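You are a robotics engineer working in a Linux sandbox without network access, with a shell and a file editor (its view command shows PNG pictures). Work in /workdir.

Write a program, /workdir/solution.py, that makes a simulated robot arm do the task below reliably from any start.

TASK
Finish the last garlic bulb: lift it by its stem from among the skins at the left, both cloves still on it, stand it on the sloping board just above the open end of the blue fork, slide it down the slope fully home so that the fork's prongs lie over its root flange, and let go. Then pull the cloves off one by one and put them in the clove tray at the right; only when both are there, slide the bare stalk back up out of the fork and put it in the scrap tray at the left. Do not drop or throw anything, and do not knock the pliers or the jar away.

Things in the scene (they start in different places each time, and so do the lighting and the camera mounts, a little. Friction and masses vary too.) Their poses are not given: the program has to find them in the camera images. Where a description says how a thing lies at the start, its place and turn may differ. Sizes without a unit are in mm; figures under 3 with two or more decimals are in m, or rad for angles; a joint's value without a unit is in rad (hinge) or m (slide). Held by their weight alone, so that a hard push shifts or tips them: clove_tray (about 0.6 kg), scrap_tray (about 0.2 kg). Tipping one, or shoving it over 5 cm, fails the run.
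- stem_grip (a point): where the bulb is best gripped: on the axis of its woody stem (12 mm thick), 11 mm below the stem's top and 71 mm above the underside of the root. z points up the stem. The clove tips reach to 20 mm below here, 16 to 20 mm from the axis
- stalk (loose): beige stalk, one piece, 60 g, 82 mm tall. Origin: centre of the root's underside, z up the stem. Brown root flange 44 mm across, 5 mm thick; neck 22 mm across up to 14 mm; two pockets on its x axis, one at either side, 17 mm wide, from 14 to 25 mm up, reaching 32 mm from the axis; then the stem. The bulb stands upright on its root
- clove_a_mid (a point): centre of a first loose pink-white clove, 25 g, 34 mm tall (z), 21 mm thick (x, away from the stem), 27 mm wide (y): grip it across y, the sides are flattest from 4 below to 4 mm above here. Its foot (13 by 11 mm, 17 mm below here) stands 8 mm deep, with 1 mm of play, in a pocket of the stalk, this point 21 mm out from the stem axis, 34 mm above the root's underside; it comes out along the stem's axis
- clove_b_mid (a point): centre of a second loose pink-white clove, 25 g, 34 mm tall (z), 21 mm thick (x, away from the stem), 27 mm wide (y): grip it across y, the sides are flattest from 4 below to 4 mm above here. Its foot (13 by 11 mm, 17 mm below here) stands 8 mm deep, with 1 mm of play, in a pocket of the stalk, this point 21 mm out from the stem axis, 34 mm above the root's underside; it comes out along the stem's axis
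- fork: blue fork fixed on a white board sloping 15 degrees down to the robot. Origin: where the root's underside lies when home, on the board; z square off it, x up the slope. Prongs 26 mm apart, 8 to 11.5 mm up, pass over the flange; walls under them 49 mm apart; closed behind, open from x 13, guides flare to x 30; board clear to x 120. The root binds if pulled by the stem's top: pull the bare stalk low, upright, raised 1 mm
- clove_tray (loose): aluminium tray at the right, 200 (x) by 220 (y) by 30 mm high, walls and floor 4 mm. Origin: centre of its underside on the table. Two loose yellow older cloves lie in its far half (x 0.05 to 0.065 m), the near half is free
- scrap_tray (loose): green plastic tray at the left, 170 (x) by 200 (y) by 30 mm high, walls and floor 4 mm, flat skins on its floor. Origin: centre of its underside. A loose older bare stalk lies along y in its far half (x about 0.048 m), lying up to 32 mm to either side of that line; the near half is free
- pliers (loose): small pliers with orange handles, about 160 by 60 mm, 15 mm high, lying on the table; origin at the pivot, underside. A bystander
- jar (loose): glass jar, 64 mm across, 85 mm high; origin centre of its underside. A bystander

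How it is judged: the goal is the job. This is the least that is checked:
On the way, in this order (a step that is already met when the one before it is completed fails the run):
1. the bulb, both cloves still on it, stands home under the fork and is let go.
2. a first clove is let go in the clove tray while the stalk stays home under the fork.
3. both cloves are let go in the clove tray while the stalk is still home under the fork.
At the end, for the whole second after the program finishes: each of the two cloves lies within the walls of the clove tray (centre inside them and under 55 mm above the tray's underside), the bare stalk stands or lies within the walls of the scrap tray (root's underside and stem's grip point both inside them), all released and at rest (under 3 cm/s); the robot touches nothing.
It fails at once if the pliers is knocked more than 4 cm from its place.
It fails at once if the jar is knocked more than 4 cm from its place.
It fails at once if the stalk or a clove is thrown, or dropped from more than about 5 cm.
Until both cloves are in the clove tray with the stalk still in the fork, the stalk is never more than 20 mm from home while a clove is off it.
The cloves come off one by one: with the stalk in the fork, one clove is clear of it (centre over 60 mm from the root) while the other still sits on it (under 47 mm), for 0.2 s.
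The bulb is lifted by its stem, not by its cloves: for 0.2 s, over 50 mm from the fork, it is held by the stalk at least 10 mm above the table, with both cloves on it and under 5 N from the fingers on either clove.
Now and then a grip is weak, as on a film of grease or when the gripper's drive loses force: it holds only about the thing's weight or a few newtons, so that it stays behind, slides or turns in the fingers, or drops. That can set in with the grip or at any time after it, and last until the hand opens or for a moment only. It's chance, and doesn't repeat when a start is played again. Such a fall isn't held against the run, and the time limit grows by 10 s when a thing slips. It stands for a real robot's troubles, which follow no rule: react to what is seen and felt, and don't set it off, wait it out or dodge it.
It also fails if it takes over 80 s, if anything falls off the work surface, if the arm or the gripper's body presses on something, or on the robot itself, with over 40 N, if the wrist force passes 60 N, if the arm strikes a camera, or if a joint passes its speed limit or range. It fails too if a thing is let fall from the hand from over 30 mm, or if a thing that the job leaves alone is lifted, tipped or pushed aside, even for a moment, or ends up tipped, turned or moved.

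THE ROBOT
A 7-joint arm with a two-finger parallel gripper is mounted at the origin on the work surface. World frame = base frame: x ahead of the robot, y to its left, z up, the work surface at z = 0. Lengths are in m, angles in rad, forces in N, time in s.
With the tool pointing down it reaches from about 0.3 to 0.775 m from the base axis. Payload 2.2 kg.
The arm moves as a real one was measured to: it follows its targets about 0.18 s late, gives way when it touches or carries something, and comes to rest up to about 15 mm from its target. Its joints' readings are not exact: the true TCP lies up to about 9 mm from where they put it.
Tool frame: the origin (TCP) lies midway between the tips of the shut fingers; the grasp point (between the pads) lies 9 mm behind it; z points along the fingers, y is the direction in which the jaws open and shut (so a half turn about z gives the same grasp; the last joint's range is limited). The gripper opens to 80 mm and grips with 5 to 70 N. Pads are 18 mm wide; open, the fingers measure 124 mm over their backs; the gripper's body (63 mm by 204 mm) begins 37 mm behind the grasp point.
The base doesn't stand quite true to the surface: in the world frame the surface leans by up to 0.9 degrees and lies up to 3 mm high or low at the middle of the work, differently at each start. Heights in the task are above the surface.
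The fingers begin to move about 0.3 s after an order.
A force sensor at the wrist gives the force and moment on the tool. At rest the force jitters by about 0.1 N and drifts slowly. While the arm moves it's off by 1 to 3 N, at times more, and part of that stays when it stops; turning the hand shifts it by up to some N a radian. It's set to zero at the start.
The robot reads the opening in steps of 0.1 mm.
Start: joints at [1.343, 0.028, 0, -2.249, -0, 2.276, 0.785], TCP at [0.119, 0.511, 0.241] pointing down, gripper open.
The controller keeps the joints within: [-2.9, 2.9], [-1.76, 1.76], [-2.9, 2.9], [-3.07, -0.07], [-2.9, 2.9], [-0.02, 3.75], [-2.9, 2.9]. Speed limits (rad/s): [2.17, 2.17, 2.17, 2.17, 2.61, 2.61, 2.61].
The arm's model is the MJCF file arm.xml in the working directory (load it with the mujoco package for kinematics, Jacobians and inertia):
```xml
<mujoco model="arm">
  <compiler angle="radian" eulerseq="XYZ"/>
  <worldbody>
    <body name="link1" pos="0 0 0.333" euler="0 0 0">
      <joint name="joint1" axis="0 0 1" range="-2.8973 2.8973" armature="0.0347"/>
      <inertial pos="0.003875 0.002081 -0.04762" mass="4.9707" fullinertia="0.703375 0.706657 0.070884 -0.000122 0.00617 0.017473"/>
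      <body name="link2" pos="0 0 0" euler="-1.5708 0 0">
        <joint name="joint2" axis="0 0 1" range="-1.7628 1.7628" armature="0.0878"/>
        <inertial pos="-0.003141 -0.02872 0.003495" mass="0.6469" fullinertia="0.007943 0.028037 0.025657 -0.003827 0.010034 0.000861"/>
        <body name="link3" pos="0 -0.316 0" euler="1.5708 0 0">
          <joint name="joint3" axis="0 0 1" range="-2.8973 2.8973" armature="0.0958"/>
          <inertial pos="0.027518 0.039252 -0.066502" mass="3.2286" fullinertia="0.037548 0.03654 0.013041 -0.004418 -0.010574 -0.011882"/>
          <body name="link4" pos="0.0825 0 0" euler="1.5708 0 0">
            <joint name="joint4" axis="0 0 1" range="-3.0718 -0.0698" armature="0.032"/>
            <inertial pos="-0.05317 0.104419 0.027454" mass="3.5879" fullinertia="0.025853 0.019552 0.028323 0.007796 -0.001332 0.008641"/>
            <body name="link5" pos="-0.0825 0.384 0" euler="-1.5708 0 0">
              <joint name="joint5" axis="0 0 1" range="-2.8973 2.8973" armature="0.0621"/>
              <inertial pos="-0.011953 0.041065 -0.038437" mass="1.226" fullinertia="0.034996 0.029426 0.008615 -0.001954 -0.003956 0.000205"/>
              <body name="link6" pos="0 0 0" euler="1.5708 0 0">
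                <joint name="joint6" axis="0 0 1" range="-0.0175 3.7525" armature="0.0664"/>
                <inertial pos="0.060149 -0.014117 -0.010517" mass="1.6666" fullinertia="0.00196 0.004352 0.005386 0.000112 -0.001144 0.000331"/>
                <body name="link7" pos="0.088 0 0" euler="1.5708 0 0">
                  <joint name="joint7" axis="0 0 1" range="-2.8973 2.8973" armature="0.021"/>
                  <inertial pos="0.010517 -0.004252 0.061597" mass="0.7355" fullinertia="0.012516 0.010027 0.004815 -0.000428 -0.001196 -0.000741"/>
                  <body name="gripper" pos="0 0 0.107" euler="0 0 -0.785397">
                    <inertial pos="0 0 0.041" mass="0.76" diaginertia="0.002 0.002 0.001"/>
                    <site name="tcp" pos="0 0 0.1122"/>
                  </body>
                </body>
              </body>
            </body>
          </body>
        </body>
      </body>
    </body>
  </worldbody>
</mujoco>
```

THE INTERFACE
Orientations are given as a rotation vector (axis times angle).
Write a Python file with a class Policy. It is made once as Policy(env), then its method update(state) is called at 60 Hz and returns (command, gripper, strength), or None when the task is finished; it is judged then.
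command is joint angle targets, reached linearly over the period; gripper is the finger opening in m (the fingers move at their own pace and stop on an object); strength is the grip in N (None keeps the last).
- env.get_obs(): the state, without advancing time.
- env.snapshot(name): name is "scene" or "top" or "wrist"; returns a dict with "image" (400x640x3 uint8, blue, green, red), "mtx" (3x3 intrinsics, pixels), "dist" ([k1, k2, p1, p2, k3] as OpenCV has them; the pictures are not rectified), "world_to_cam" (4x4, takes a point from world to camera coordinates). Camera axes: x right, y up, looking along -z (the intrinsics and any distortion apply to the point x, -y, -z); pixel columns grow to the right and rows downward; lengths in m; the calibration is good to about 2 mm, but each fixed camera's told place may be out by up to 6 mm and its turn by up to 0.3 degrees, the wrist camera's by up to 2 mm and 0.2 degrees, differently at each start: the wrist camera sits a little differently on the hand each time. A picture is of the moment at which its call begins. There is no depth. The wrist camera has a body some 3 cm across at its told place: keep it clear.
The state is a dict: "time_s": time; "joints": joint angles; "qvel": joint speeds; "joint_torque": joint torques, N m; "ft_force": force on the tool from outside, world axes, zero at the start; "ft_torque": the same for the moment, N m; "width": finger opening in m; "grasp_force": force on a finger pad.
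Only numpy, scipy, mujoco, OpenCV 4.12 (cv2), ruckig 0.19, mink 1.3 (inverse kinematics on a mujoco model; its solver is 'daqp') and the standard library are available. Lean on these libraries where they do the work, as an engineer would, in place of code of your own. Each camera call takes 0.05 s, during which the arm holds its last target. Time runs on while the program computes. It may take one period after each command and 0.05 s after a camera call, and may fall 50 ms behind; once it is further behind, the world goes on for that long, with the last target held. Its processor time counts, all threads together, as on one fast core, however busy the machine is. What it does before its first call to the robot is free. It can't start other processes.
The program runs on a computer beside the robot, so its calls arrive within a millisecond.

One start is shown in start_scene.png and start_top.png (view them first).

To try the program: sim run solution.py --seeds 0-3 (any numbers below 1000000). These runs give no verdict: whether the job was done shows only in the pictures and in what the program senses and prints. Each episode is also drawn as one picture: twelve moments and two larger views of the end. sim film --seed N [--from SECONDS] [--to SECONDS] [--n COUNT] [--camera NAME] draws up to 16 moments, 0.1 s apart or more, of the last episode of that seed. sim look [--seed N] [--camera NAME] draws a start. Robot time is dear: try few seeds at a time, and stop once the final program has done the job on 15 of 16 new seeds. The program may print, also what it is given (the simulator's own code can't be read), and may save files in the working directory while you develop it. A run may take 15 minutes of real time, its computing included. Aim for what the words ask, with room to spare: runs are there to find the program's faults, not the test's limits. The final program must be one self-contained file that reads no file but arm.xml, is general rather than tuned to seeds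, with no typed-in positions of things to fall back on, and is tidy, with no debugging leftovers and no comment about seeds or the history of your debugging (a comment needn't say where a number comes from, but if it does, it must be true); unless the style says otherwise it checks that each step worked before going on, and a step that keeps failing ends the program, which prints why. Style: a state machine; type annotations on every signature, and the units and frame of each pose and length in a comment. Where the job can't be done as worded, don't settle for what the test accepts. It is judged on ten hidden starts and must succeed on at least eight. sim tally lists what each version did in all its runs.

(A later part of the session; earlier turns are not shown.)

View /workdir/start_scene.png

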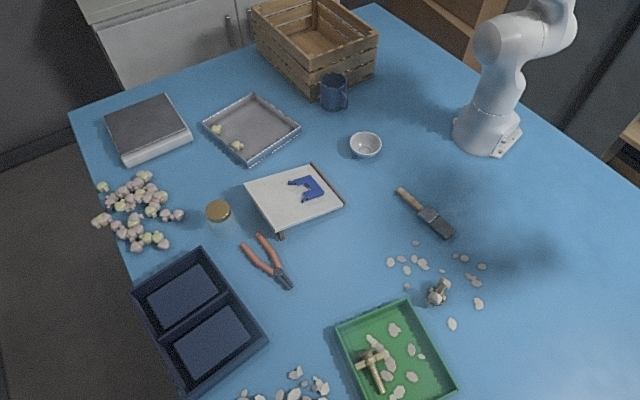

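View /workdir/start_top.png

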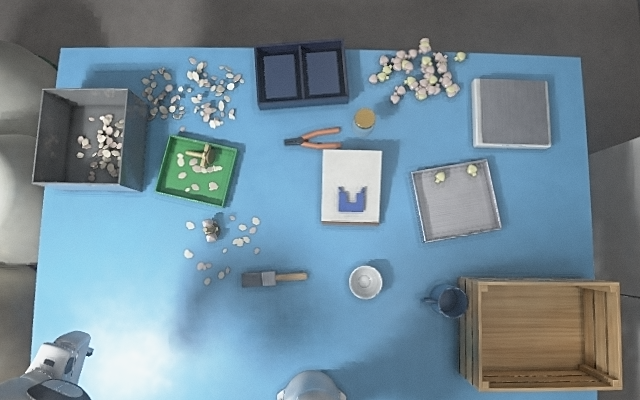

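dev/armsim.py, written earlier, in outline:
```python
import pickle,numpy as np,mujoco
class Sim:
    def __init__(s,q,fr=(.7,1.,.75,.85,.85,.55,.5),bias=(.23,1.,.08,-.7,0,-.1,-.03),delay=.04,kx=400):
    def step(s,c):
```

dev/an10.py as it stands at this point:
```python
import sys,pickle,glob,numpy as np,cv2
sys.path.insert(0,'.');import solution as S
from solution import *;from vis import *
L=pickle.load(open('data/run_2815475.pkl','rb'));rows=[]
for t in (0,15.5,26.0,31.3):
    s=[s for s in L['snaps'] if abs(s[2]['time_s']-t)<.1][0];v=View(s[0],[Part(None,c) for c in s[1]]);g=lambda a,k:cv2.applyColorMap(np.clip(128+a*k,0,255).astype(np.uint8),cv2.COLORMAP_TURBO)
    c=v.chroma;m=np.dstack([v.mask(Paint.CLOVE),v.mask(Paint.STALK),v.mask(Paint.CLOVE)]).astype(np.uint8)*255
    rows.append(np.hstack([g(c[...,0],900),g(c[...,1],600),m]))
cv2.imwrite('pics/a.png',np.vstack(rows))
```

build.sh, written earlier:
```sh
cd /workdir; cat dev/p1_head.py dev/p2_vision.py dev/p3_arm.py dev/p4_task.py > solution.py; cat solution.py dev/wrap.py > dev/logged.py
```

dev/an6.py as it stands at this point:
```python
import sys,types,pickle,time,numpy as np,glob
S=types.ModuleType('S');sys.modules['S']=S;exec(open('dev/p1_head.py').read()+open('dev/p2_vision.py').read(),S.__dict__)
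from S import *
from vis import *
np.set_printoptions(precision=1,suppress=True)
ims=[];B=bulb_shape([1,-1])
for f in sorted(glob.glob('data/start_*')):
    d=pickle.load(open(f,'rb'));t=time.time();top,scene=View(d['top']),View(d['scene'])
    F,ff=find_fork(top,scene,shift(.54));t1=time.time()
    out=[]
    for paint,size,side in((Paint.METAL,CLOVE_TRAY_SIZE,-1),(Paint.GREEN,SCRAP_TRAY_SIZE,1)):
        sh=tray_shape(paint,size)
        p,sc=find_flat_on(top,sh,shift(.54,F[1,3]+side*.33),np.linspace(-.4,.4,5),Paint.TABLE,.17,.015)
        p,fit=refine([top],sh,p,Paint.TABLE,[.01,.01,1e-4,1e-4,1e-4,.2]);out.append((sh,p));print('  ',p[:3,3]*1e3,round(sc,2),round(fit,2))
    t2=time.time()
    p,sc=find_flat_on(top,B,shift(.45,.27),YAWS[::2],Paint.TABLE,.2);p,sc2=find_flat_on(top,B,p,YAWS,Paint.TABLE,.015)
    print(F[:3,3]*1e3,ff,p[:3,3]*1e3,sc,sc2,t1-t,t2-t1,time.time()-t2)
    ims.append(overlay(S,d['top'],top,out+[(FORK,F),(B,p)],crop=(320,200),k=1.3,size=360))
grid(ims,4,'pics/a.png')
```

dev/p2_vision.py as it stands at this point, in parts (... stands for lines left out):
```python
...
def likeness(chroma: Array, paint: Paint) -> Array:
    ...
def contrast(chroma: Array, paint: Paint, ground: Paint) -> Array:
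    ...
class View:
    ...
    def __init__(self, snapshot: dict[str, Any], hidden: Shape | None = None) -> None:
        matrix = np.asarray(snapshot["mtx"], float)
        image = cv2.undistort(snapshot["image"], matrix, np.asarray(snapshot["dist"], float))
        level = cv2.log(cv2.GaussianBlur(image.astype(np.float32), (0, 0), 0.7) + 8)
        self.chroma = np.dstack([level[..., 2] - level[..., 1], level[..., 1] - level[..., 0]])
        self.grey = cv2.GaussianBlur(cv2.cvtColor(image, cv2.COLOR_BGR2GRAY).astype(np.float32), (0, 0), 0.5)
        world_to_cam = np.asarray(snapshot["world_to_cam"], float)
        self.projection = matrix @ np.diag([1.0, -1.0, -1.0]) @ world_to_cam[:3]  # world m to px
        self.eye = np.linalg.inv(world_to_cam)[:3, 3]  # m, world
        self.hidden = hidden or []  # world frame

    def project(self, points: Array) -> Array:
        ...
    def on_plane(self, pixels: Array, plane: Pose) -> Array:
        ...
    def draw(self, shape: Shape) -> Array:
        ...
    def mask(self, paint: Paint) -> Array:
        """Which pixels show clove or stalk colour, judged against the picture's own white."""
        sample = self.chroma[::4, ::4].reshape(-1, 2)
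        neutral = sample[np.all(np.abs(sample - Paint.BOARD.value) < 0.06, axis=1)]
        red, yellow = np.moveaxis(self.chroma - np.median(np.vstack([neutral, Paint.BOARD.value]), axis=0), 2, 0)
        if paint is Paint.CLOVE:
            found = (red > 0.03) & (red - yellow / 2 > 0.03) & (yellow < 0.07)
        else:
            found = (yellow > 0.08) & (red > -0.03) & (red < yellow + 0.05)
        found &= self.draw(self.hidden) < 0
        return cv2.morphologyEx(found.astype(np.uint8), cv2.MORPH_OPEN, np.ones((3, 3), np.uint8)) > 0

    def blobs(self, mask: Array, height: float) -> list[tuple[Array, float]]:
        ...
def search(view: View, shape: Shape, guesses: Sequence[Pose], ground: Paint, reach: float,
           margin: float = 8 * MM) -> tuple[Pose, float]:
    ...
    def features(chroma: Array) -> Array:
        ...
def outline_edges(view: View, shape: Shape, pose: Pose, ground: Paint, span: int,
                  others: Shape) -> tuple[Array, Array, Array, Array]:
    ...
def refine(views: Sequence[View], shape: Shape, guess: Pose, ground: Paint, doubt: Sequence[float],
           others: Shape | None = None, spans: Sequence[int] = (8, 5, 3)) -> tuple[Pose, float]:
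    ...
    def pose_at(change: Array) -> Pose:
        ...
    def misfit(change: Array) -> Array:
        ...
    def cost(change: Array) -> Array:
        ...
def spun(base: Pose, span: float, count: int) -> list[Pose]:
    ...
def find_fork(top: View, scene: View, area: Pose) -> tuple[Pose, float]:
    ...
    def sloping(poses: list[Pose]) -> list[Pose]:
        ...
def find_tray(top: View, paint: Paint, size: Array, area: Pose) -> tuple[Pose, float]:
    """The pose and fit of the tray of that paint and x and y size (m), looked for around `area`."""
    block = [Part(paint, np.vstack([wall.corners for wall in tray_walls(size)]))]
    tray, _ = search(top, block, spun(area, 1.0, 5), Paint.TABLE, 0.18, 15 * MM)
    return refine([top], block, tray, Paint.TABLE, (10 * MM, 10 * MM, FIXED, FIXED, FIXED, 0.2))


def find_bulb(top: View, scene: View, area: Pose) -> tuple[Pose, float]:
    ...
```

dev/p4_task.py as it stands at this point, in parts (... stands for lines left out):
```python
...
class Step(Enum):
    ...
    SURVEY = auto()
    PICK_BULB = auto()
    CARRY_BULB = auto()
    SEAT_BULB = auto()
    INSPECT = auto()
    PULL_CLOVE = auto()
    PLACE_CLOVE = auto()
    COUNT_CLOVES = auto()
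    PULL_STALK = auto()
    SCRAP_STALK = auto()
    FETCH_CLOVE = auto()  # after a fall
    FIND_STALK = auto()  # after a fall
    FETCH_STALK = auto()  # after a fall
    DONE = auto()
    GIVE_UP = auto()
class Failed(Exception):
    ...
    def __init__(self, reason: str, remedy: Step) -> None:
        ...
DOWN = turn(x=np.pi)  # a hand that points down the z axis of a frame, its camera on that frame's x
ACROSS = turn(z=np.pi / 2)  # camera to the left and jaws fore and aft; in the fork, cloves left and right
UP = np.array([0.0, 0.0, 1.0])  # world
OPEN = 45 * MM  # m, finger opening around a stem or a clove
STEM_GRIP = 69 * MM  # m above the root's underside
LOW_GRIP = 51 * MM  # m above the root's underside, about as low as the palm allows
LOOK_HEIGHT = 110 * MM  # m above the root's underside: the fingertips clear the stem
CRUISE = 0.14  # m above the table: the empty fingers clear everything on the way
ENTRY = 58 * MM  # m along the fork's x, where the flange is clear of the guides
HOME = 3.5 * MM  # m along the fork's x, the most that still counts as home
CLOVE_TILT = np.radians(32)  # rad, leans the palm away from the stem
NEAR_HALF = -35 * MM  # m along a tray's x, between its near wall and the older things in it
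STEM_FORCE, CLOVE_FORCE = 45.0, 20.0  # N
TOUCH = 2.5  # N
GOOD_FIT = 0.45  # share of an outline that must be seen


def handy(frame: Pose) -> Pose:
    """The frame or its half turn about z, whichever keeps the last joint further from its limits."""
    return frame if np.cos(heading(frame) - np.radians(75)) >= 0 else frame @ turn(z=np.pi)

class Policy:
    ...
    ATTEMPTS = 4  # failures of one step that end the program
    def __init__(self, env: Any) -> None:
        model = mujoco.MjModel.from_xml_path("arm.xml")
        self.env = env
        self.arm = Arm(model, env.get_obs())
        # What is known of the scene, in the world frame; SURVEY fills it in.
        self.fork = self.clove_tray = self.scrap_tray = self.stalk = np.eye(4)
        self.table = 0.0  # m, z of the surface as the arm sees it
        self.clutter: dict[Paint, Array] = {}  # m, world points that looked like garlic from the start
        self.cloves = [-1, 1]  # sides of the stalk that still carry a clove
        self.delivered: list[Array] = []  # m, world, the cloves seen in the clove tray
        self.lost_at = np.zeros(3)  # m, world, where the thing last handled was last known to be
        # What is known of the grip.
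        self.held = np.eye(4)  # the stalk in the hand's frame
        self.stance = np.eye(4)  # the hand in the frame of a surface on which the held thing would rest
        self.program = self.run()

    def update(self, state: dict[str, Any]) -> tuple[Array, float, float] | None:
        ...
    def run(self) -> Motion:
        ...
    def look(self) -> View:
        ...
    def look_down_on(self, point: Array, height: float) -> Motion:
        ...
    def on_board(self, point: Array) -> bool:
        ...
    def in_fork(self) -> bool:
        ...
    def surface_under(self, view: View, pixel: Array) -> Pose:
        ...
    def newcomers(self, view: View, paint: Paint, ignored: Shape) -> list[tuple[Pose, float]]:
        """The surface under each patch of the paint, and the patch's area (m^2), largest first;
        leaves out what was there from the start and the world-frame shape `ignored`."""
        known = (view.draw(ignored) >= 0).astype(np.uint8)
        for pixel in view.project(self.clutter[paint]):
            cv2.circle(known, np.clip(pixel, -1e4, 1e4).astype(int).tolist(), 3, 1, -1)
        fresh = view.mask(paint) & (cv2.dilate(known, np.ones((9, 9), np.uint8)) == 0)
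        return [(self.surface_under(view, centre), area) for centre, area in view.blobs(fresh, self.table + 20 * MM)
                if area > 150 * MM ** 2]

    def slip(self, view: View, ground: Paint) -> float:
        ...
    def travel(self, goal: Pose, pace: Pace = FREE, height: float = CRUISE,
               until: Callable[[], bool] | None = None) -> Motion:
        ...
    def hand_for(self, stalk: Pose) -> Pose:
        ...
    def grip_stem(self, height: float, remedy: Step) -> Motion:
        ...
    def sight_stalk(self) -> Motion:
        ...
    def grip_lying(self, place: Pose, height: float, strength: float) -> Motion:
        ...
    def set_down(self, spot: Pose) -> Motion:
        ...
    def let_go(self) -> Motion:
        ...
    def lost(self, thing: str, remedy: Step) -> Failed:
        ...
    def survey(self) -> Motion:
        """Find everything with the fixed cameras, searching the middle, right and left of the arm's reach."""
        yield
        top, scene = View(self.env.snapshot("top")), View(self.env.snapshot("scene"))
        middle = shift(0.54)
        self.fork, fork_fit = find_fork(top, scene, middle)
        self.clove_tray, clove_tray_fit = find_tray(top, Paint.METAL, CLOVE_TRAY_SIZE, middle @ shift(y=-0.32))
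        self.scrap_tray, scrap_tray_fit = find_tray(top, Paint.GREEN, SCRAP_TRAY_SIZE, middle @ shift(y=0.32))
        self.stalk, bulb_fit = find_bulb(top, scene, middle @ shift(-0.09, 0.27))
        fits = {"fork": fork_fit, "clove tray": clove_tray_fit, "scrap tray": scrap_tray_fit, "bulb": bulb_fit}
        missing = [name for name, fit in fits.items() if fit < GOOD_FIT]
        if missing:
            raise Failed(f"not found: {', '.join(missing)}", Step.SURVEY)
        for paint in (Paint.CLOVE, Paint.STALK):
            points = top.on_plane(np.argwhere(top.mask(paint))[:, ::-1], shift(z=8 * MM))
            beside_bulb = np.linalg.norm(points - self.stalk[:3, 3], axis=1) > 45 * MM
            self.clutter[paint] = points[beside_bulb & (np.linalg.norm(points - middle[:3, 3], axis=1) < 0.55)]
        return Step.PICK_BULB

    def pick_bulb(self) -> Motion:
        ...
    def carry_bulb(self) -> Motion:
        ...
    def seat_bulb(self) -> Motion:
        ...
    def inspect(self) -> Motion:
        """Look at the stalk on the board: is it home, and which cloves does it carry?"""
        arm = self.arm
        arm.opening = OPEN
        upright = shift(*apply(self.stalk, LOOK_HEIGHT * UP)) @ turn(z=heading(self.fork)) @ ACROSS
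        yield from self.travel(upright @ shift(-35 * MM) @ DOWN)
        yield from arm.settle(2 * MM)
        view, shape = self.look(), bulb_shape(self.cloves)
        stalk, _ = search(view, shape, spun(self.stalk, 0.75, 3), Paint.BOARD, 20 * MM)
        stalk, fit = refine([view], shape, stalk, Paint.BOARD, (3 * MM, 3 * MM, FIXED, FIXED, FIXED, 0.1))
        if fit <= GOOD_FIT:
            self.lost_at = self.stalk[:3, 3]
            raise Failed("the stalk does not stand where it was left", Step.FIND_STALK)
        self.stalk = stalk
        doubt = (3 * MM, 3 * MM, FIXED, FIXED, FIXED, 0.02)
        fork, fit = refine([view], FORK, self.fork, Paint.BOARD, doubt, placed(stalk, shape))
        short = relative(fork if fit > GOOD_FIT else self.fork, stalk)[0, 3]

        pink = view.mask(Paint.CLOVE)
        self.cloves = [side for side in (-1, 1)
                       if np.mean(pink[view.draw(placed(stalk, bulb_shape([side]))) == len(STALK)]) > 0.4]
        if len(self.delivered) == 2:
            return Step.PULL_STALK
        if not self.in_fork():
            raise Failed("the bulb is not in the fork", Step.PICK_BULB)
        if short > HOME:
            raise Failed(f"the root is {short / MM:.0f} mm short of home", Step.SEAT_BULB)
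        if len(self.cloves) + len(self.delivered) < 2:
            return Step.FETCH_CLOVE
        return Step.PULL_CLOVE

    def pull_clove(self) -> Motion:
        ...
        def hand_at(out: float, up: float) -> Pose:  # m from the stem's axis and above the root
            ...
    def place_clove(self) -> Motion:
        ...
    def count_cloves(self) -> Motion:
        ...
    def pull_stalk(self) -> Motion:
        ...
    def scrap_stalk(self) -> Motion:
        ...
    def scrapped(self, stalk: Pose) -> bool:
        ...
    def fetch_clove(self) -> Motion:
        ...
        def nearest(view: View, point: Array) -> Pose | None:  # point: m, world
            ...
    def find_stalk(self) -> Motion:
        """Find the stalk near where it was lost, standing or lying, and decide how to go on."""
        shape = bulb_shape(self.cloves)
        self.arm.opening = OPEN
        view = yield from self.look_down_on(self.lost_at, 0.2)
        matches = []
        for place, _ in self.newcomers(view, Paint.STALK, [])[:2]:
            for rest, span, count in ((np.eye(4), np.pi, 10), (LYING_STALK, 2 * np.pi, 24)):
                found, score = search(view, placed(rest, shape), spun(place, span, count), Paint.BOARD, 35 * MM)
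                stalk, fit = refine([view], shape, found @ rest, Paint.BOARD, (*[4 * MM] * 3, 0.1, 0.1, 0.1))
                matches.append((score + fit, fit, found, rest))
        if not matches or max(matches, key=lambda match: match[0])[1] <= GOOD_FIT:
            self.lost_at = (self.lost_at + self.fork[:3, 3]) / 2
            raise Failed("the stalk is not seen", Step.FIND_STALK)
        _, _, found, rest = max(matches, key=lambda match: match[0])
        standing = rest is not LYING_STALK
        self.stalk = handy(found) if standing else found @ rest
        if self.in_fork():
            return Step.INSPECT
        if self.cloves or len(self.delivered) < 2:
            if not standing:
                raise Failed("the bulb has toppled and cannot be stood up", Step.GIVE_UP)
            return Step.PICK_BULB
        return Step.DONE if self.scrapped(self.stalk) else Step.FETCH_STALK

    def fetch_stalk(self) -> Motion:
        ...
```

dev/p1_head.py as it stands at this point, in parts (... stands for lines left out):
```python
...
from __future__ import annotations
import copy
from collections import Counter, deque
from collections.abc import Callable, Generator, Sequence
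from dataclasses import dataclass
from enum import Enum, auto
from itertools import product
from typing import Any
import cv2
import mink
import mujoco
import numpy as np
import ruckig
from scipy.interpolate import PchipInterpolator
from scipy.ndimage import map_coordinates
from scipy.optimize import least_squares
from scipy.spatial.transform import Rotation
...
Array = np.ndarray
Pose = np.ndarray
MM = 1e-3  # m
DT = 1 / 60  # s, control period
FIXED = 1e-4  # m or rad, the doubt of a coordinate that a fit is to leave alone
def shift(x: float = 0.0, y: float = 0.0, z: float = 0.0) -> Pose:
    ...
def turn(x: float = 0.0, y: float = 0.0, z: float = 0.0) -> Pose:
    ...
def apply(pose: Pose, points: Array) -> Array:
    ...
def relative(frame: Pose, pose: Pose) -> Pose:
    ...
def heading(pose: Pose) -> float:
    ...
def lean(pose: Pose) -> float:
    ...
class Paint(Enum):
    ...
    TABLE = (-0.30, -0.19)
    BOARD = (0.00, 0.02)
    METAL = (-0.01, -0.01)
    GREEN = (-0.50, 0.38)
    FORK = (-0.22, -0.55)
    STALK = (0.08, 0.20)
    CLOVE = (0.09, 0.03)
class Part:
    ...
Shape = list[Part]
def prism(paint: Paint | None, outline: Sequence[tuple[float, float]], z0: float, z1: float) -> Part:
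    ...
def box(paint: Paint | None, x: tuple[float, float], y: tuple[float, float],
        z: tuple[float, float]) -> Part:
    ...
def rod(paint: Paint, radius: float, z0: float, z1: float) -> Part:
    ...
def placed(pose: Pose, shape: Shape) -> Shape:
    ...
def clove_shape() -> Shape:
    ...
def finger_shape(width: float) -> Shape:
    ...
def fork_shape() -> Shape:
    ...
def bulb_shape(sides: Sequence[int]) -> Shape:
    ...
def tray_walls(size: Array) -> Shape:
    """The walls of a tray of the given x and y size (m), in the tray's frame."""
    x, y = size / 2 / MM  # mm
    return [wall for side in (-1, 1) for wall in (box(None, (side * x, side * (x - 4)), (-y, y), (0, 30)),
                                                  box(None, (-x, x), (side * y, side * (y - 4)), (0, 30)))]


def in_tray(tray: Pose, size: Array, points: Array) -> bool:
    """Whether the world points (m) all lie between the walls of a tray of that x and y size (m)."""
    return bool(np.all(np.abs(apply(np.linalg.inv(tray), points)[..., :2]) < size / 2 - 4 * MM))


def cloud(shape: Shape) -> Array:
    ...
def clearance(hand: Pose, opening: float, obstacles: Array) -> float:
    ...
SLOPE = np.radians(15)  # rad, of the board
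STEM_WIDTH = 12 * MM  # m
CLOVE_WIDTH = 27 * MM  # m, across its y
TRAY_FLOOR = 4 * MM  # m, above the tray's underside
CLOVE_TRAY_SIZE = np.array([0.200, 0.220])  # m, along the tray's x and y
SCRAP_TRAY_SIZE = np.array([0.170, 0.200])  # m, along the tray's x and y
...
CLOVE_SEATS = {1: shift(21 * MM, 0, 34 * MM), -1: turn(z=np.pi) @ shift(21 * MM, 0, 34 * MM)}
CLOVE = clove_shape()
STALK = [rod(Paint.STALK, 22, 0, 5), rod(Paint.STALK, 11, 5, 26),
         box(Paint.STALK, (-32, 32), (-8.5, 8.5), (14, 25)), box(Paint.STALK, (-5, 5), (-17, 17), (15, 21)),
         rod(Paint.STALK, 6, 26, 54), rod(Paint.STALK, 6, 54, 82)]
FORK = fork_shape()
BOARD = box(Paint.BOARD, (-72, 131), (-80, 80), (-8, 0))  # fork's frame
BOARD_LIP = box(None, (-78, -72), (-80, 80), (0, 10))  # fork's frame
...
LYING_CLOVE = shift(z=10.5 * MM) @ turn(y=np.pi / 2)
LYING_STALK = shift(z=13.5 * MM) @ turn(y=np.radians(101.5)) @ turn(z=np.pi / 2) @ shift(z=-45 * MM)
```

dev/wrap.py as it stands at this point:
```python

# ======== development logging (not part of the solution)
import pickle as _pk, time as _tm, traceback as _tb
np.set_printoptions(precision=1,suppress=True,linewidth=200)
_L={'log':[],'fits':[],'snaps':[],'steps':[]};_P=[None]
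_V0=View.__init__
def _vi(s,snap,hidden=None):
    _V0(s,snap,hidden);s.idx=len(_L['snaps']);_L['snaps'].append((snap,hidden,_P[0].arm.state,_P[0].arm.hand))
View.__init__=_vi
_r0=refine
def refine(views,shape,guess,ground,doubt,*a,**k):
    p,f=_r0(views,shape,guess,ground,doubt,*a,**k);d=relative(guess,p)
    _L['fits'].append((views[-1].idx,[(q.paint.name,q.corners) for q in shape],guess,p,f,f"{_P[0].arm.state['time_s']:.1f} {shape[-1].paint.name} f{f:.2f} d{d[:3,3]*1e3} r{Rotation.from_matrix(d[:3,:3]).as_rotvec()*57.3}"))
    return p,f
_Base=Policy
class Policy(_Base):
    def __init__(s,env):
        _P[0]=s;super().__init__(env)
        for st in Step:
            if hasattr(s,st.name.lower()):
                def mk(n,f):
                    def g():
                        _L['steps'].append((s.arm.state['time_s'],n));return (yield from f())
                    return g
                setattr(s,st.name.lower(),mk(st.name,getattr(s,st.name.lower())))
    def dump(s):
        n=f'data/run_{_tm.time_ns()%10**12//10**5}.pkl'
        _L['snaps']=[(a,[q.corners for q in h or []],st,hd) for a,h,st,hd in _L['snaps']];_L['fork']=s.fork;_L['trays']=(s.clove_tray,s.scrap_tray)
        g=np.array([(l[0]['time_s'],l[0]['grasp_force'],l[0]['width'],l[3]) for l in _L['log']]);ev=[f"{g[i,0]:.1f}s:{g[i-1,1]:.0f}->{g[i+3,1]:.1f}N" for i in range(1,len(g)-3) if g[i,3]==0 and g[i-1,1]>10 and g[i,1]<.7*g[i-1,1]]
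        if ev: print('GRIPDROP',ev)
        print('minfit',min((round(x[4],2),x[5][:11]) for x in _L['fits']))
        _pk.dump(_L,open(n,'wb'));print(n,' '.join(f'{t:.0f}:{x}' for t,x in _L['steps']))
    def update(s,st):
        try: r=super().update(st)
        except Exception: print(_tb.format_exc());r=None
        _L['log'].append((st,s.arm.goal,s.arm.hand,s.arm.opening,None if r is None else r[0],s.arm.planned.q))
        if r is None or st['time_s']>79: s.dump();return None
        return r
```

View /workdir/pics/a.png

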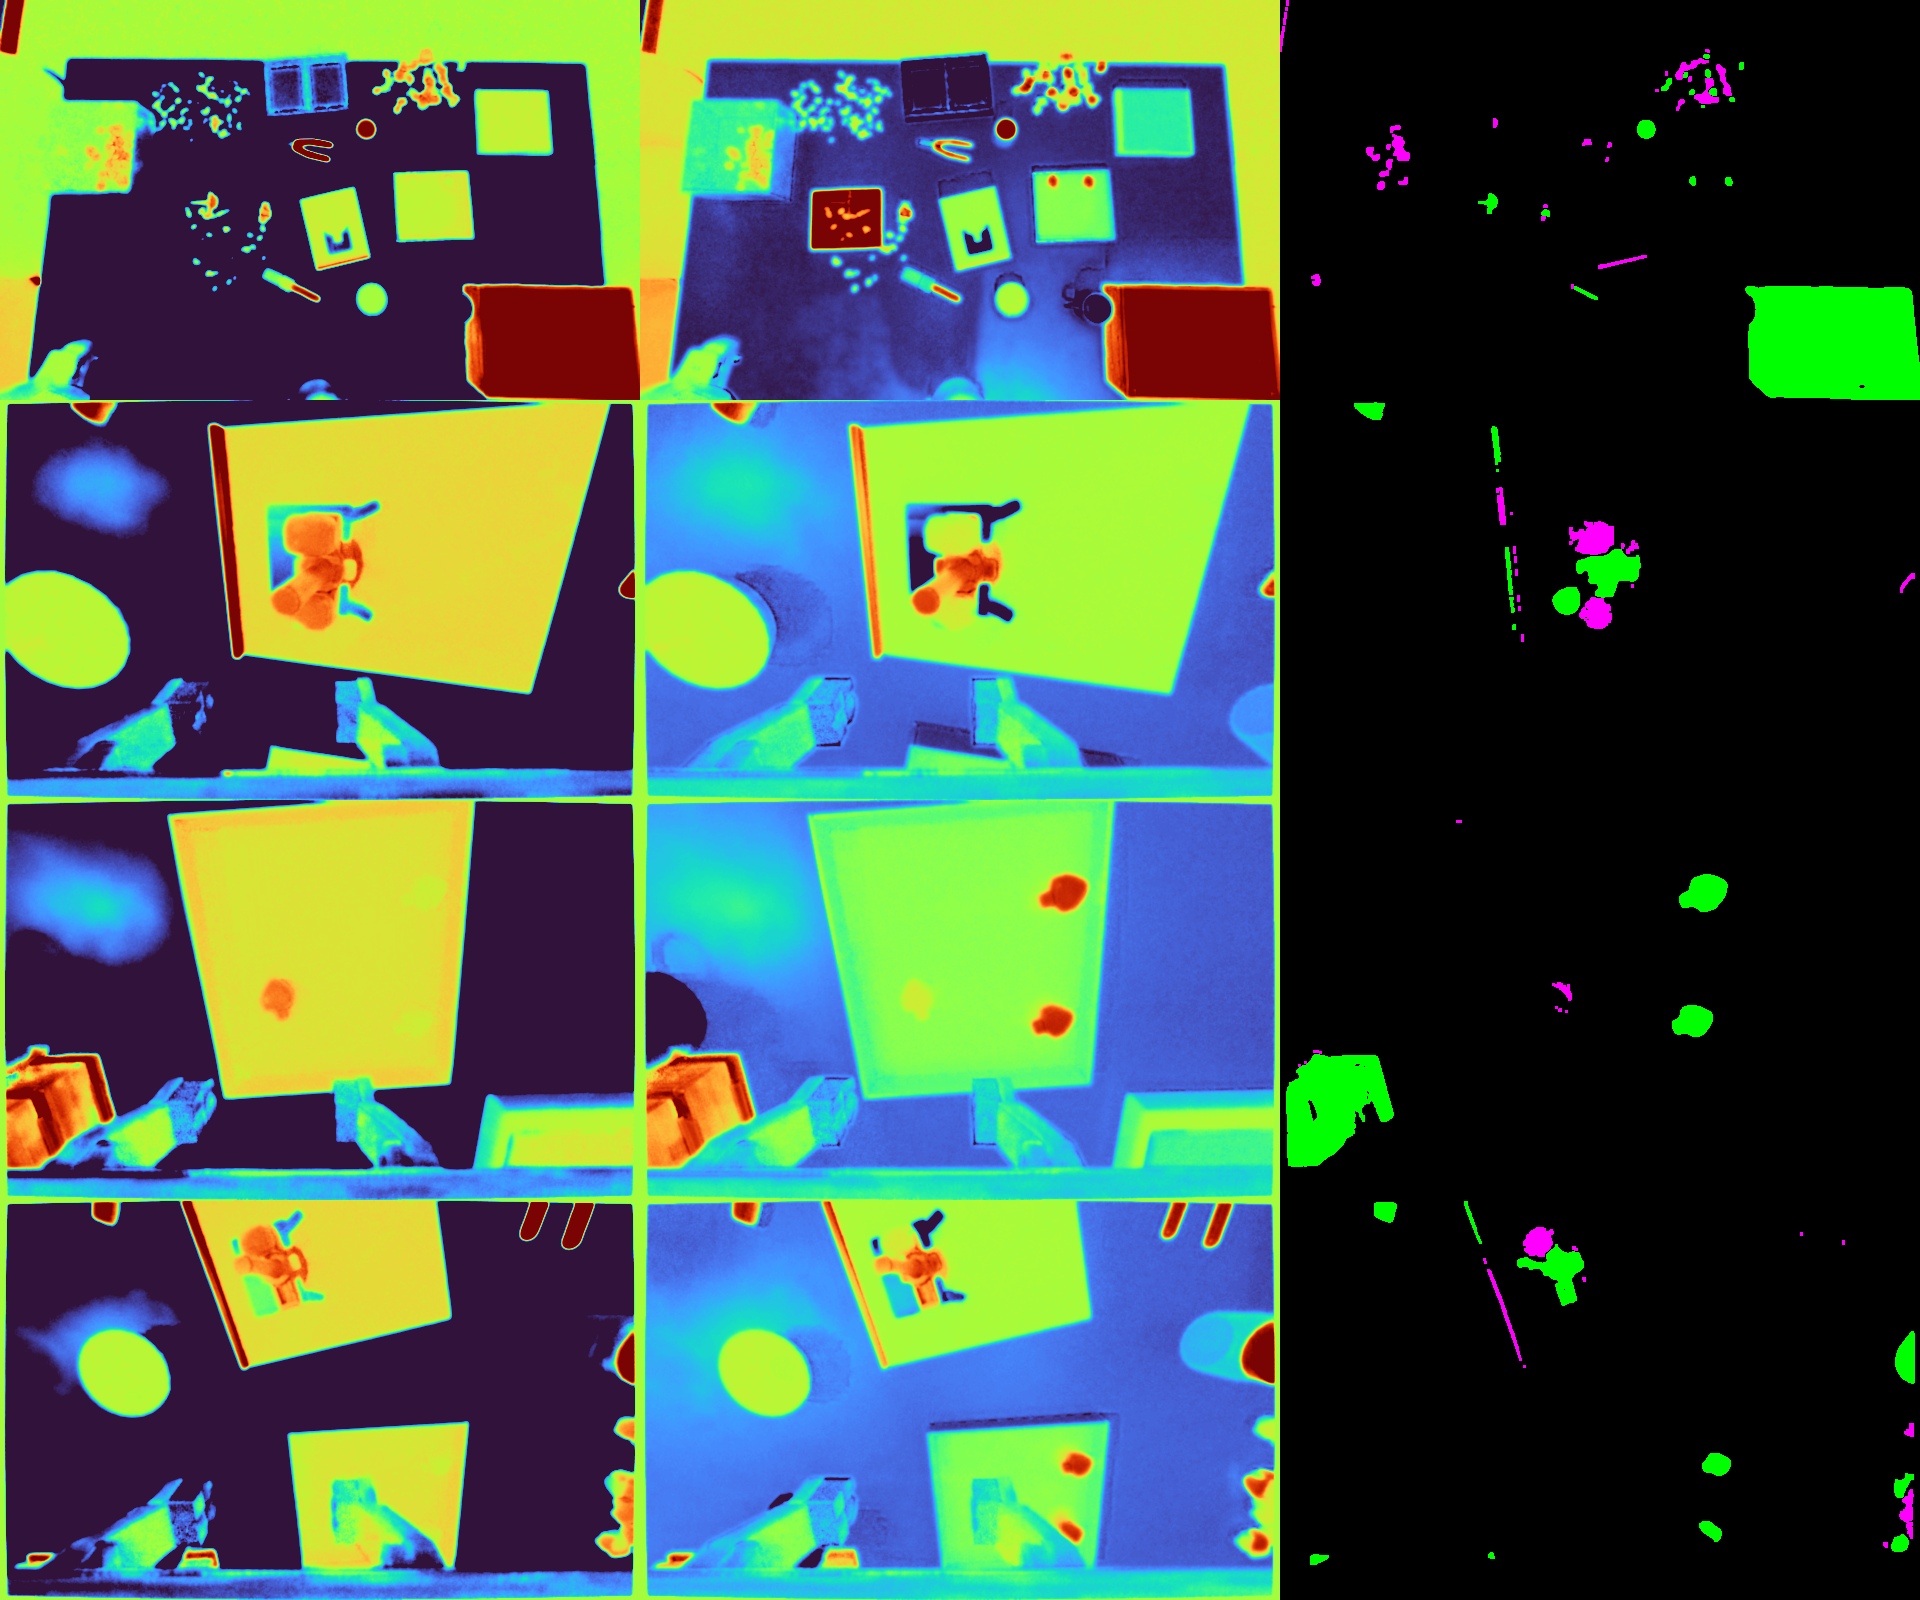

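```bash
cd /workdir; cat > dev/fit2.py <<'E'
import pickle,numpy as np
from armsim import Sim
from scipy.optimize import least_squares
np.set_printoptions(precision=3,suppress=True,linewidth=200)
log=pickle.load(open('data/run_2815475.pkl','rb'))['log'][:-1]
t=np.array([l[0]['time_s'] for l in log]);q=np.array([l[0]['joints'] for l in log]);c=np.array([l[4] for l in log])
def res(x,delay):
    out=[]
    for a,b in((0.5,10),(14,23),(25,31)):
        ix=np.where((t>a)&(t<b))[0];s=Sim(q[ix[0]],x[:7],x[7:14],delay,x[14]*100);s.Dx=s.Dx*x[15];s.m.dof_damping[:]*=x[16];s.m.dof_armature[:4]+=x[17]-1;s.Kq=s.Kq*x[18]
        for i in ix[:-1]:
            out.append((s.d.qpos-q[i])*[2,3,2,2,.5,.7,.3])
            for _ in range(int(round((t[i+1]-t[i])*60))): s.step(c[i])
    return np.ravel(out)
x=np.r_[.785,1.045,.83,.88,.92,.62,.59,-.4,-1.29,-.28,.63,0.1,.15,.08,4,1,1,1,1]
for dl in (.045,.06,.07):
    r=least_squares(res,x,args=(dl,),diff_step=2e-2,max_nfev=6);print(dl,r.x,np.std(r.fun)*1e3)
E
python dev/fit2.py
```

```text
0.045 [ 0.857  1.247  0.726  1.007  0.996  0.648  0.489 -0.621 -1.562 -0.326  0.852 -0.023  0.183 -0.011  4.326  1.2    1.173  1.263  1.058] 9.137870593816473
0.06 [ 1.144  1.558  1.021  1.31   1.311  0.809  0.612 -0.719 -1.876 -0.327  0.965 -0.04   0.17  -0.001  4.863  1.154  1.495  1.329  1.464] 8.880664919407748
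0.07 [ 1.324  1.778  1.224  1.514  1.492  0.893  0.686 -0.77  -2.104 -0.318  1.052 -0.046  0.165  0.005  5.232  1.111  1.685  1.339  1.745] 8.862044528294975
```

```bash
cd /workdir; python - <<'E'
s=open('dev/fit2.py').read()
s=s.replace("((0.5,10),(14,23),(25,31))","((0,10.3),(13.9,23.5),(24.6,31))").replace("(.045,.06,.07)","(.035,.045,.055,.065)")
s=s.replace("            for _ in range(int(round((t[i+1]-t[i])*60))): s.step(c[i])","            for _ in range(int(round((t[i+1]-t[i])*60))-1): s.step(s.last)\n            s.step(c[i])")
s=s.replace("s.Kq=s.Kq*x[18]","s.Kq=s.Kq*x[18];s.last=c[max(ix[0]-1,0)];s.buf=[s.last]*len(s.buf)")
s+="print([(round(t[i],2),round(d,3)) for i,d in enumerate(np.diff(t)) if d>.02])\n"
open('dev/fit2.py','w').write(s)
E
python dev/fit2.py | sed 's/np.float64//g'
```

```text
0.035 [ 0.669  0.966  0.531  0.825  0.79   0.57   0.44  -0.46  -1.285 -0.209  0.69  -0.024  0.13  -0.031  3.493  1.108  0.927  1.163  0.811] 5.888101017320823
0.045 [ 0.763  1.058  0.628  0.936  0.893  0.621  0.485 -0.483 -1.39  -0.199  0.728 -0.031  0.125 -0.029  3.639  1.064  1.031  1.161  0.949] 5.19137741057373
0.055 [ 0.884  1.17   0.758  1.078  1.029  0.688  0.547 -0.516 -1.516 -0.186  0.769 -0.037  0.118 -0.025  3.772  1.005  1.164  1.166  1.129] 4.637513216544803
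0.065 [ 0.988  1.286  0.88   1.204  1.149  0.73   0.584 -0.539 -1.634 -0.171  0.802 -0.042  0.109 -0.021  3.93   0.951  1.271  1.148  1.297] 4.275234468327815
[((0.02), (0.508)), ((2.42), (0.067)), ((3.14), (0.067)), ((5.54), (0.067)), ((9.01), (0.117)), ((9.84), (0.067)), ((15.48), (0.067)), ((25.96), (0.067)), ((26.86), (0.067)), ((27.84), (0.067)), ((29.02), (0.067)), ((30.21), (0.067))]
```

```bash
cd /workdir; python - <<'E'
p='dev/p2_vision.py';s=open(p).read()
a=s.index("        image = cv2.undistort");b=s.index("        self.grey")
s=s[:a]+'''        size = snapshot["image"].shape[1::-1]
        maps = cv2.initUndistortRectifyMap(matrix, np.asarray(snapshot["dist"], float), None, matrix, size, cv2.CV_16SC2)
        image = cv2.remap(snapshot["image"], *maps, cv2.INTER_LINEAR, borderMode=cv2.BORDER_REPLICATE)
        level = cv2.log(cv2.GaussianBlur(image.astype(np.float32), (0, 0), 0.7) + 8)
        self.chroma = np.dstack([level[..., 2] - level[..., 1], level[..., 1] - level[..., 0]])
        cast = self.chroma[:280:4, ::4].reshape(-1, 2) - Paint.BOARD.value  # the rows above the fingers
        white = np.all(np.abs(cast) < 0.07, axis=1)
        if white.mean() > 0.1:
            self.chroma -= np.median(cast[white], axis=0).astype(np.float32)
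'''+s[b:]
a=s.index('        """Which pixels show clove');b=s.index("        found &= self.draw")
s=s[:a]+'''        """Which pixels show the colour of a clove, or else of the stalk."""
        red, yellow = np.moveaxis(self.chroma - Paint.BOARD.value, 2, 0)
        if paint is Paint.CLOVE:
            found = (red > 0.025) & (red < 0.15) & (yellow > -0.04) & (yellow < np.minimum(red + 0.02, 0.09))
        else:
            found = (yellow > 0.06) & (red > -0.03) & (red < yellow + 0.05)
'''+s[b:]
open(p,'w').write(s)

p='dev/p4_task.py';s=open(p).read()
s=s.replace("self.clutter: dict[Paint, Array] = {}  # m, world points that looked like garlic from the start","self.clutter = np.zeros((0, 3))  # m, world points of other things that might pass for garlic")
a=s.index("        for paint in (Paint.CLOVE, Paint.STALK):");b=s.index("        return Step.PICK_BULB",a)
s=s[:a]+'''        plain = placed(self.fork, [BOARD]) + placed(self.clove_tray, tray_block(Paint.METAL, CLOVE_TRAY_SIZE))
        warm = (top.chroma[..., 0] > -0.1) & (top.draw(plain) < 0)
        points = top.on_plane(np.argwhere(warm | top.mask(Paint.STALK))[:, ::-1], shift(z=8 * MM))
        self.clutter = points[(np.linalg.norm(points - self.stalk[:3, 3], axis=1) > 50 * MM)
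                              & (np.linalg.norm(points - middle[:3, 3], axis=1) < 0.55)]
'''+s[b:]
a=s.index('        known = (view.draw(ignored)');b=s.index("    def slip")
s=s[:a]+'''        known = (view.draw(ignored + placed(self.fork, [BOARD_LIP])) >= 0).astype(np.uint8)
        column, row = np.round(view.project(self.clutter)).astype(int).T
        seen = (0 <= column) & (column < known.shape[1]) & (0 <= row) & (row < known.shape[0])
        known[row[seen], column[seen]] = 1
        fresh = view.mask(paint) & (cv2.dilate(known, np.ones((11, 11), np.uint8)) == 0)
        patches = [(self.surface_under(view, centre), area)
                   for centre, area in view.blobs(fresh, self.table + 20 * MM) if area > 150 * MM ** 2]
        return [(place, area) for place, area in patches if np.linalg.norm(place[:2, 3]) < REACH]

'''+s[b:]
s=s.replace("GOOD_FIT = 0.45","REACH = 0.775  # m from the base axis\nGOOD_FIT = 0.4").replace("Paint.STALK, [])[:2]","Paint.STALK, [])[:3]").replace("== len(STALK)]) > 0.4]","== len(STALK)]) > 0.35]")
open(p,'w').write(s)
p='dev/p2_vision.py';s=open(p).read()
s=s.replace("[Part(paint, np.vstack([wall.corners for wall in tray_walls(size)]))]","tray_block(paint, size)")
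open(p,'w').write(s)
p='dev/p1_head.py';s=open(p).read()
s=s.replace("def in_tray(",'''def tray_block(paint: Paint, size: Array) -> Shape:
    """A tray of the given x and y size (m) as one solid block, in the tray's frame."""
    return [Part(paint, np.vstack([wall.corners for wall in tray_walls(size)]))]


def in_tray(''')
open(p,'w').write(s)
p='dev/wrap.py';s=open(p).read()
s=s.replace("    def dump(s):","""    def slip(s,v,g):
        r=super().slip(v,g);_L.setdefault('slip',[]).append(round(r*1e3,1));return r
    def newcomers(s,*a):
        r=super().newcomers(*a);_L.setdefault('new',[]).append([int(x[1]*1e6) for x in r]);return r
    def inspect(s):
        try: return (yield from super().inspect())
        finally:
            sn=_L['snaps'][-1];v=View.__new__(View);_V0(v,sn[0],sn[1]);pk=v.mask(Paint.CLOVE)
            _L.setdefault('insp',[]).append(f"{relative(s.fork,s.stalk)[:2,3]*1e3}{[round(float(np.mean(pk[v.draw(placed(s.stalk,bulb_shape([k])))==len(STALK)])),2) for k in(-1,1)]}")
    def dump(s):
        print('slip',_L.get('slip'),'new',_L.get('new'),'insp',*_L.get('insp',[]))""")
open(p,'w').write(s)
E
sh dev/build.sh; python dev/an10.py; sim run dev/logged.py --seeds 4-7
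```

View /workdir/pics/a.png

```text
seed 4: ran (54.28 s, 0.57 s of it while the program computed)
  peaks (forces smoothed over 0.04 s; joint_speed as a share of its limit): {'wrist_N': 7.03, 'joint_speed': 0.58}
  printed:
    Done: both cloves are in the clove tray and the stalk is in the scrap tray.
    slip [1.9, 11.7, 4.7, 2.3, 2.1] new [[731], [715, 620]] insp [-3.1  1.2][0.73, 0.8] [-2.7  2. ][0.0, 0.81] [-2.1  2.1][0.0, 0.0]
    minfit (0.43, '9.0 CLOVE f')
    data/run_5699677.pkl 0:SURVEY 0:PICK_BULB 6:CARRY_BULB 10:SEAT_BULB 15:INSPECT 16:PULL_CLOVE 21:PLACE_CLOVE 26:COUNT_CLOVES 27:INSPECT 28:PULL_CLOVE 34:PLACE_CLOVE 39:COUNT_CLOVES 40:INSPECT 41:PULL_STALK 48:SCRAP_STALK
seed 5: ran (54.37 s, 0.58 s of it while the program computed)
  peaks (forces smoothed over 0.04 s; joint_speed as a share of its limit): {'wrist_N': 4.79, 'joint_speed': 0.56}
  printed:
    Done: both cloves are in the clove tray and the stalk is in the scrap tray.
    slip [2.4, 3.5, 2.7, 1.1, 1.0] new [[685], [687, 664, 307]] insp [-2.4 -2.9][0.82, 0.94] [-2.  -2.6][0.03, 0.93] [-1.9 -1.9][0.03, 0.03]
    GRIPDROP ['20.6s:15->7.5N']
    minfit (0.52, '6.0 CLOVE f')
    data/run_5709892.pkl 0:SURVEY 0:PICK_BULB 6:CARRY_BULB 11:SEAT_BULB 15:INSPECT 16:PULL_CLOVE 21:PLACE_CLOVE 27:COUNT_CLOVES 27:INSPECT 29:PULL_CLOVE 34:PLACE_CLOVE 40:COUNT_CLOVES 40:INSPECT 42:PULL_STALK 48:SCRAP_STALK
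seed 6: ran (52.02 s, 0.62 s of it while the program computed)
  peaks (forces smoothed over 0.04 s; joint_speed as a share of its limit): {'wrist_N': 4.91, 'joint_speed': 0.57}
  printed:
    Done: both cloves are in the clove tray and the stalk is in the scrap tray.
    slip [1.2, 1.9, 3.0, 2.4, 2.0] new [[749], [743, 693]] insp [-1.6 -3. ][0.84, 0.9] [-1.4 -2.6][0.01, 0.89] [-0.9 -1.8][0.01, 0.0]
    minfit (0.51, '9.4 CLOVE f')
    data/run_5608162.pkl 0:SURVEY 0:PICK_BULB 6:CARRY_BULB 10:SEAT_BULB 15:INSPECT 16:PULL_CLOVE 21:PLACE_CLOVE 26:COUNT_CLOVES 26:INSPECT 28:PULL_CLOVE 33:PLACE_CLOVE 38:COUNT_CLOVES 39:INSPECT 40:PULL_STALK 46:SCRAP_STALK
seed 7: ran (51.95 s, 0.62 s of it while the program computed)
  peaks (forces smoothed over 0.04 s; joint_speed as a share of its limit): {'wrist_N': 5.52, 'joint_speed': 0.57}
  printed:
    Done: both cloves are in the clove tray and the stalk is in the scrap tray.
    slip [2.0, 4.0, 4.1, 1.0, 1.2] new [[793], [780, 706]] insp [-1.8 -2.9][0.88, 0.82] [-1.5 -2.7][0.06, 0.79] [-1.2 -1.2][0.05, 0.06]
    minfit (0.45, '8.8 CLOVE f')
    data/run_5608053.pkl 0:SURVEY 0:PICK_BULB 7:CARRY_BULB 10:SEAT_BULB 14:INSPECT 15:PULL_CLOVE 20:PLACE_CLOVE 25:COUNT_CLOVES 26:INSPECT 27:PULL_CLOVE 32:PLACE_CLOVE 38:COUNT_CLOVES 38:INSPECT 40:PULL_STALK 46:SCRAP_STALK
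seed 4 drawn, picture: /workdir/pics/film_15_4.png
seed 5 drawn, picture: /workdir/pics/film_15_5.png
seed 6 drawn, picture: /workdir/pics/film_15_6.png
seed 7 drawn, picture: /workdir/pics/film_15_7.png
4 run
```

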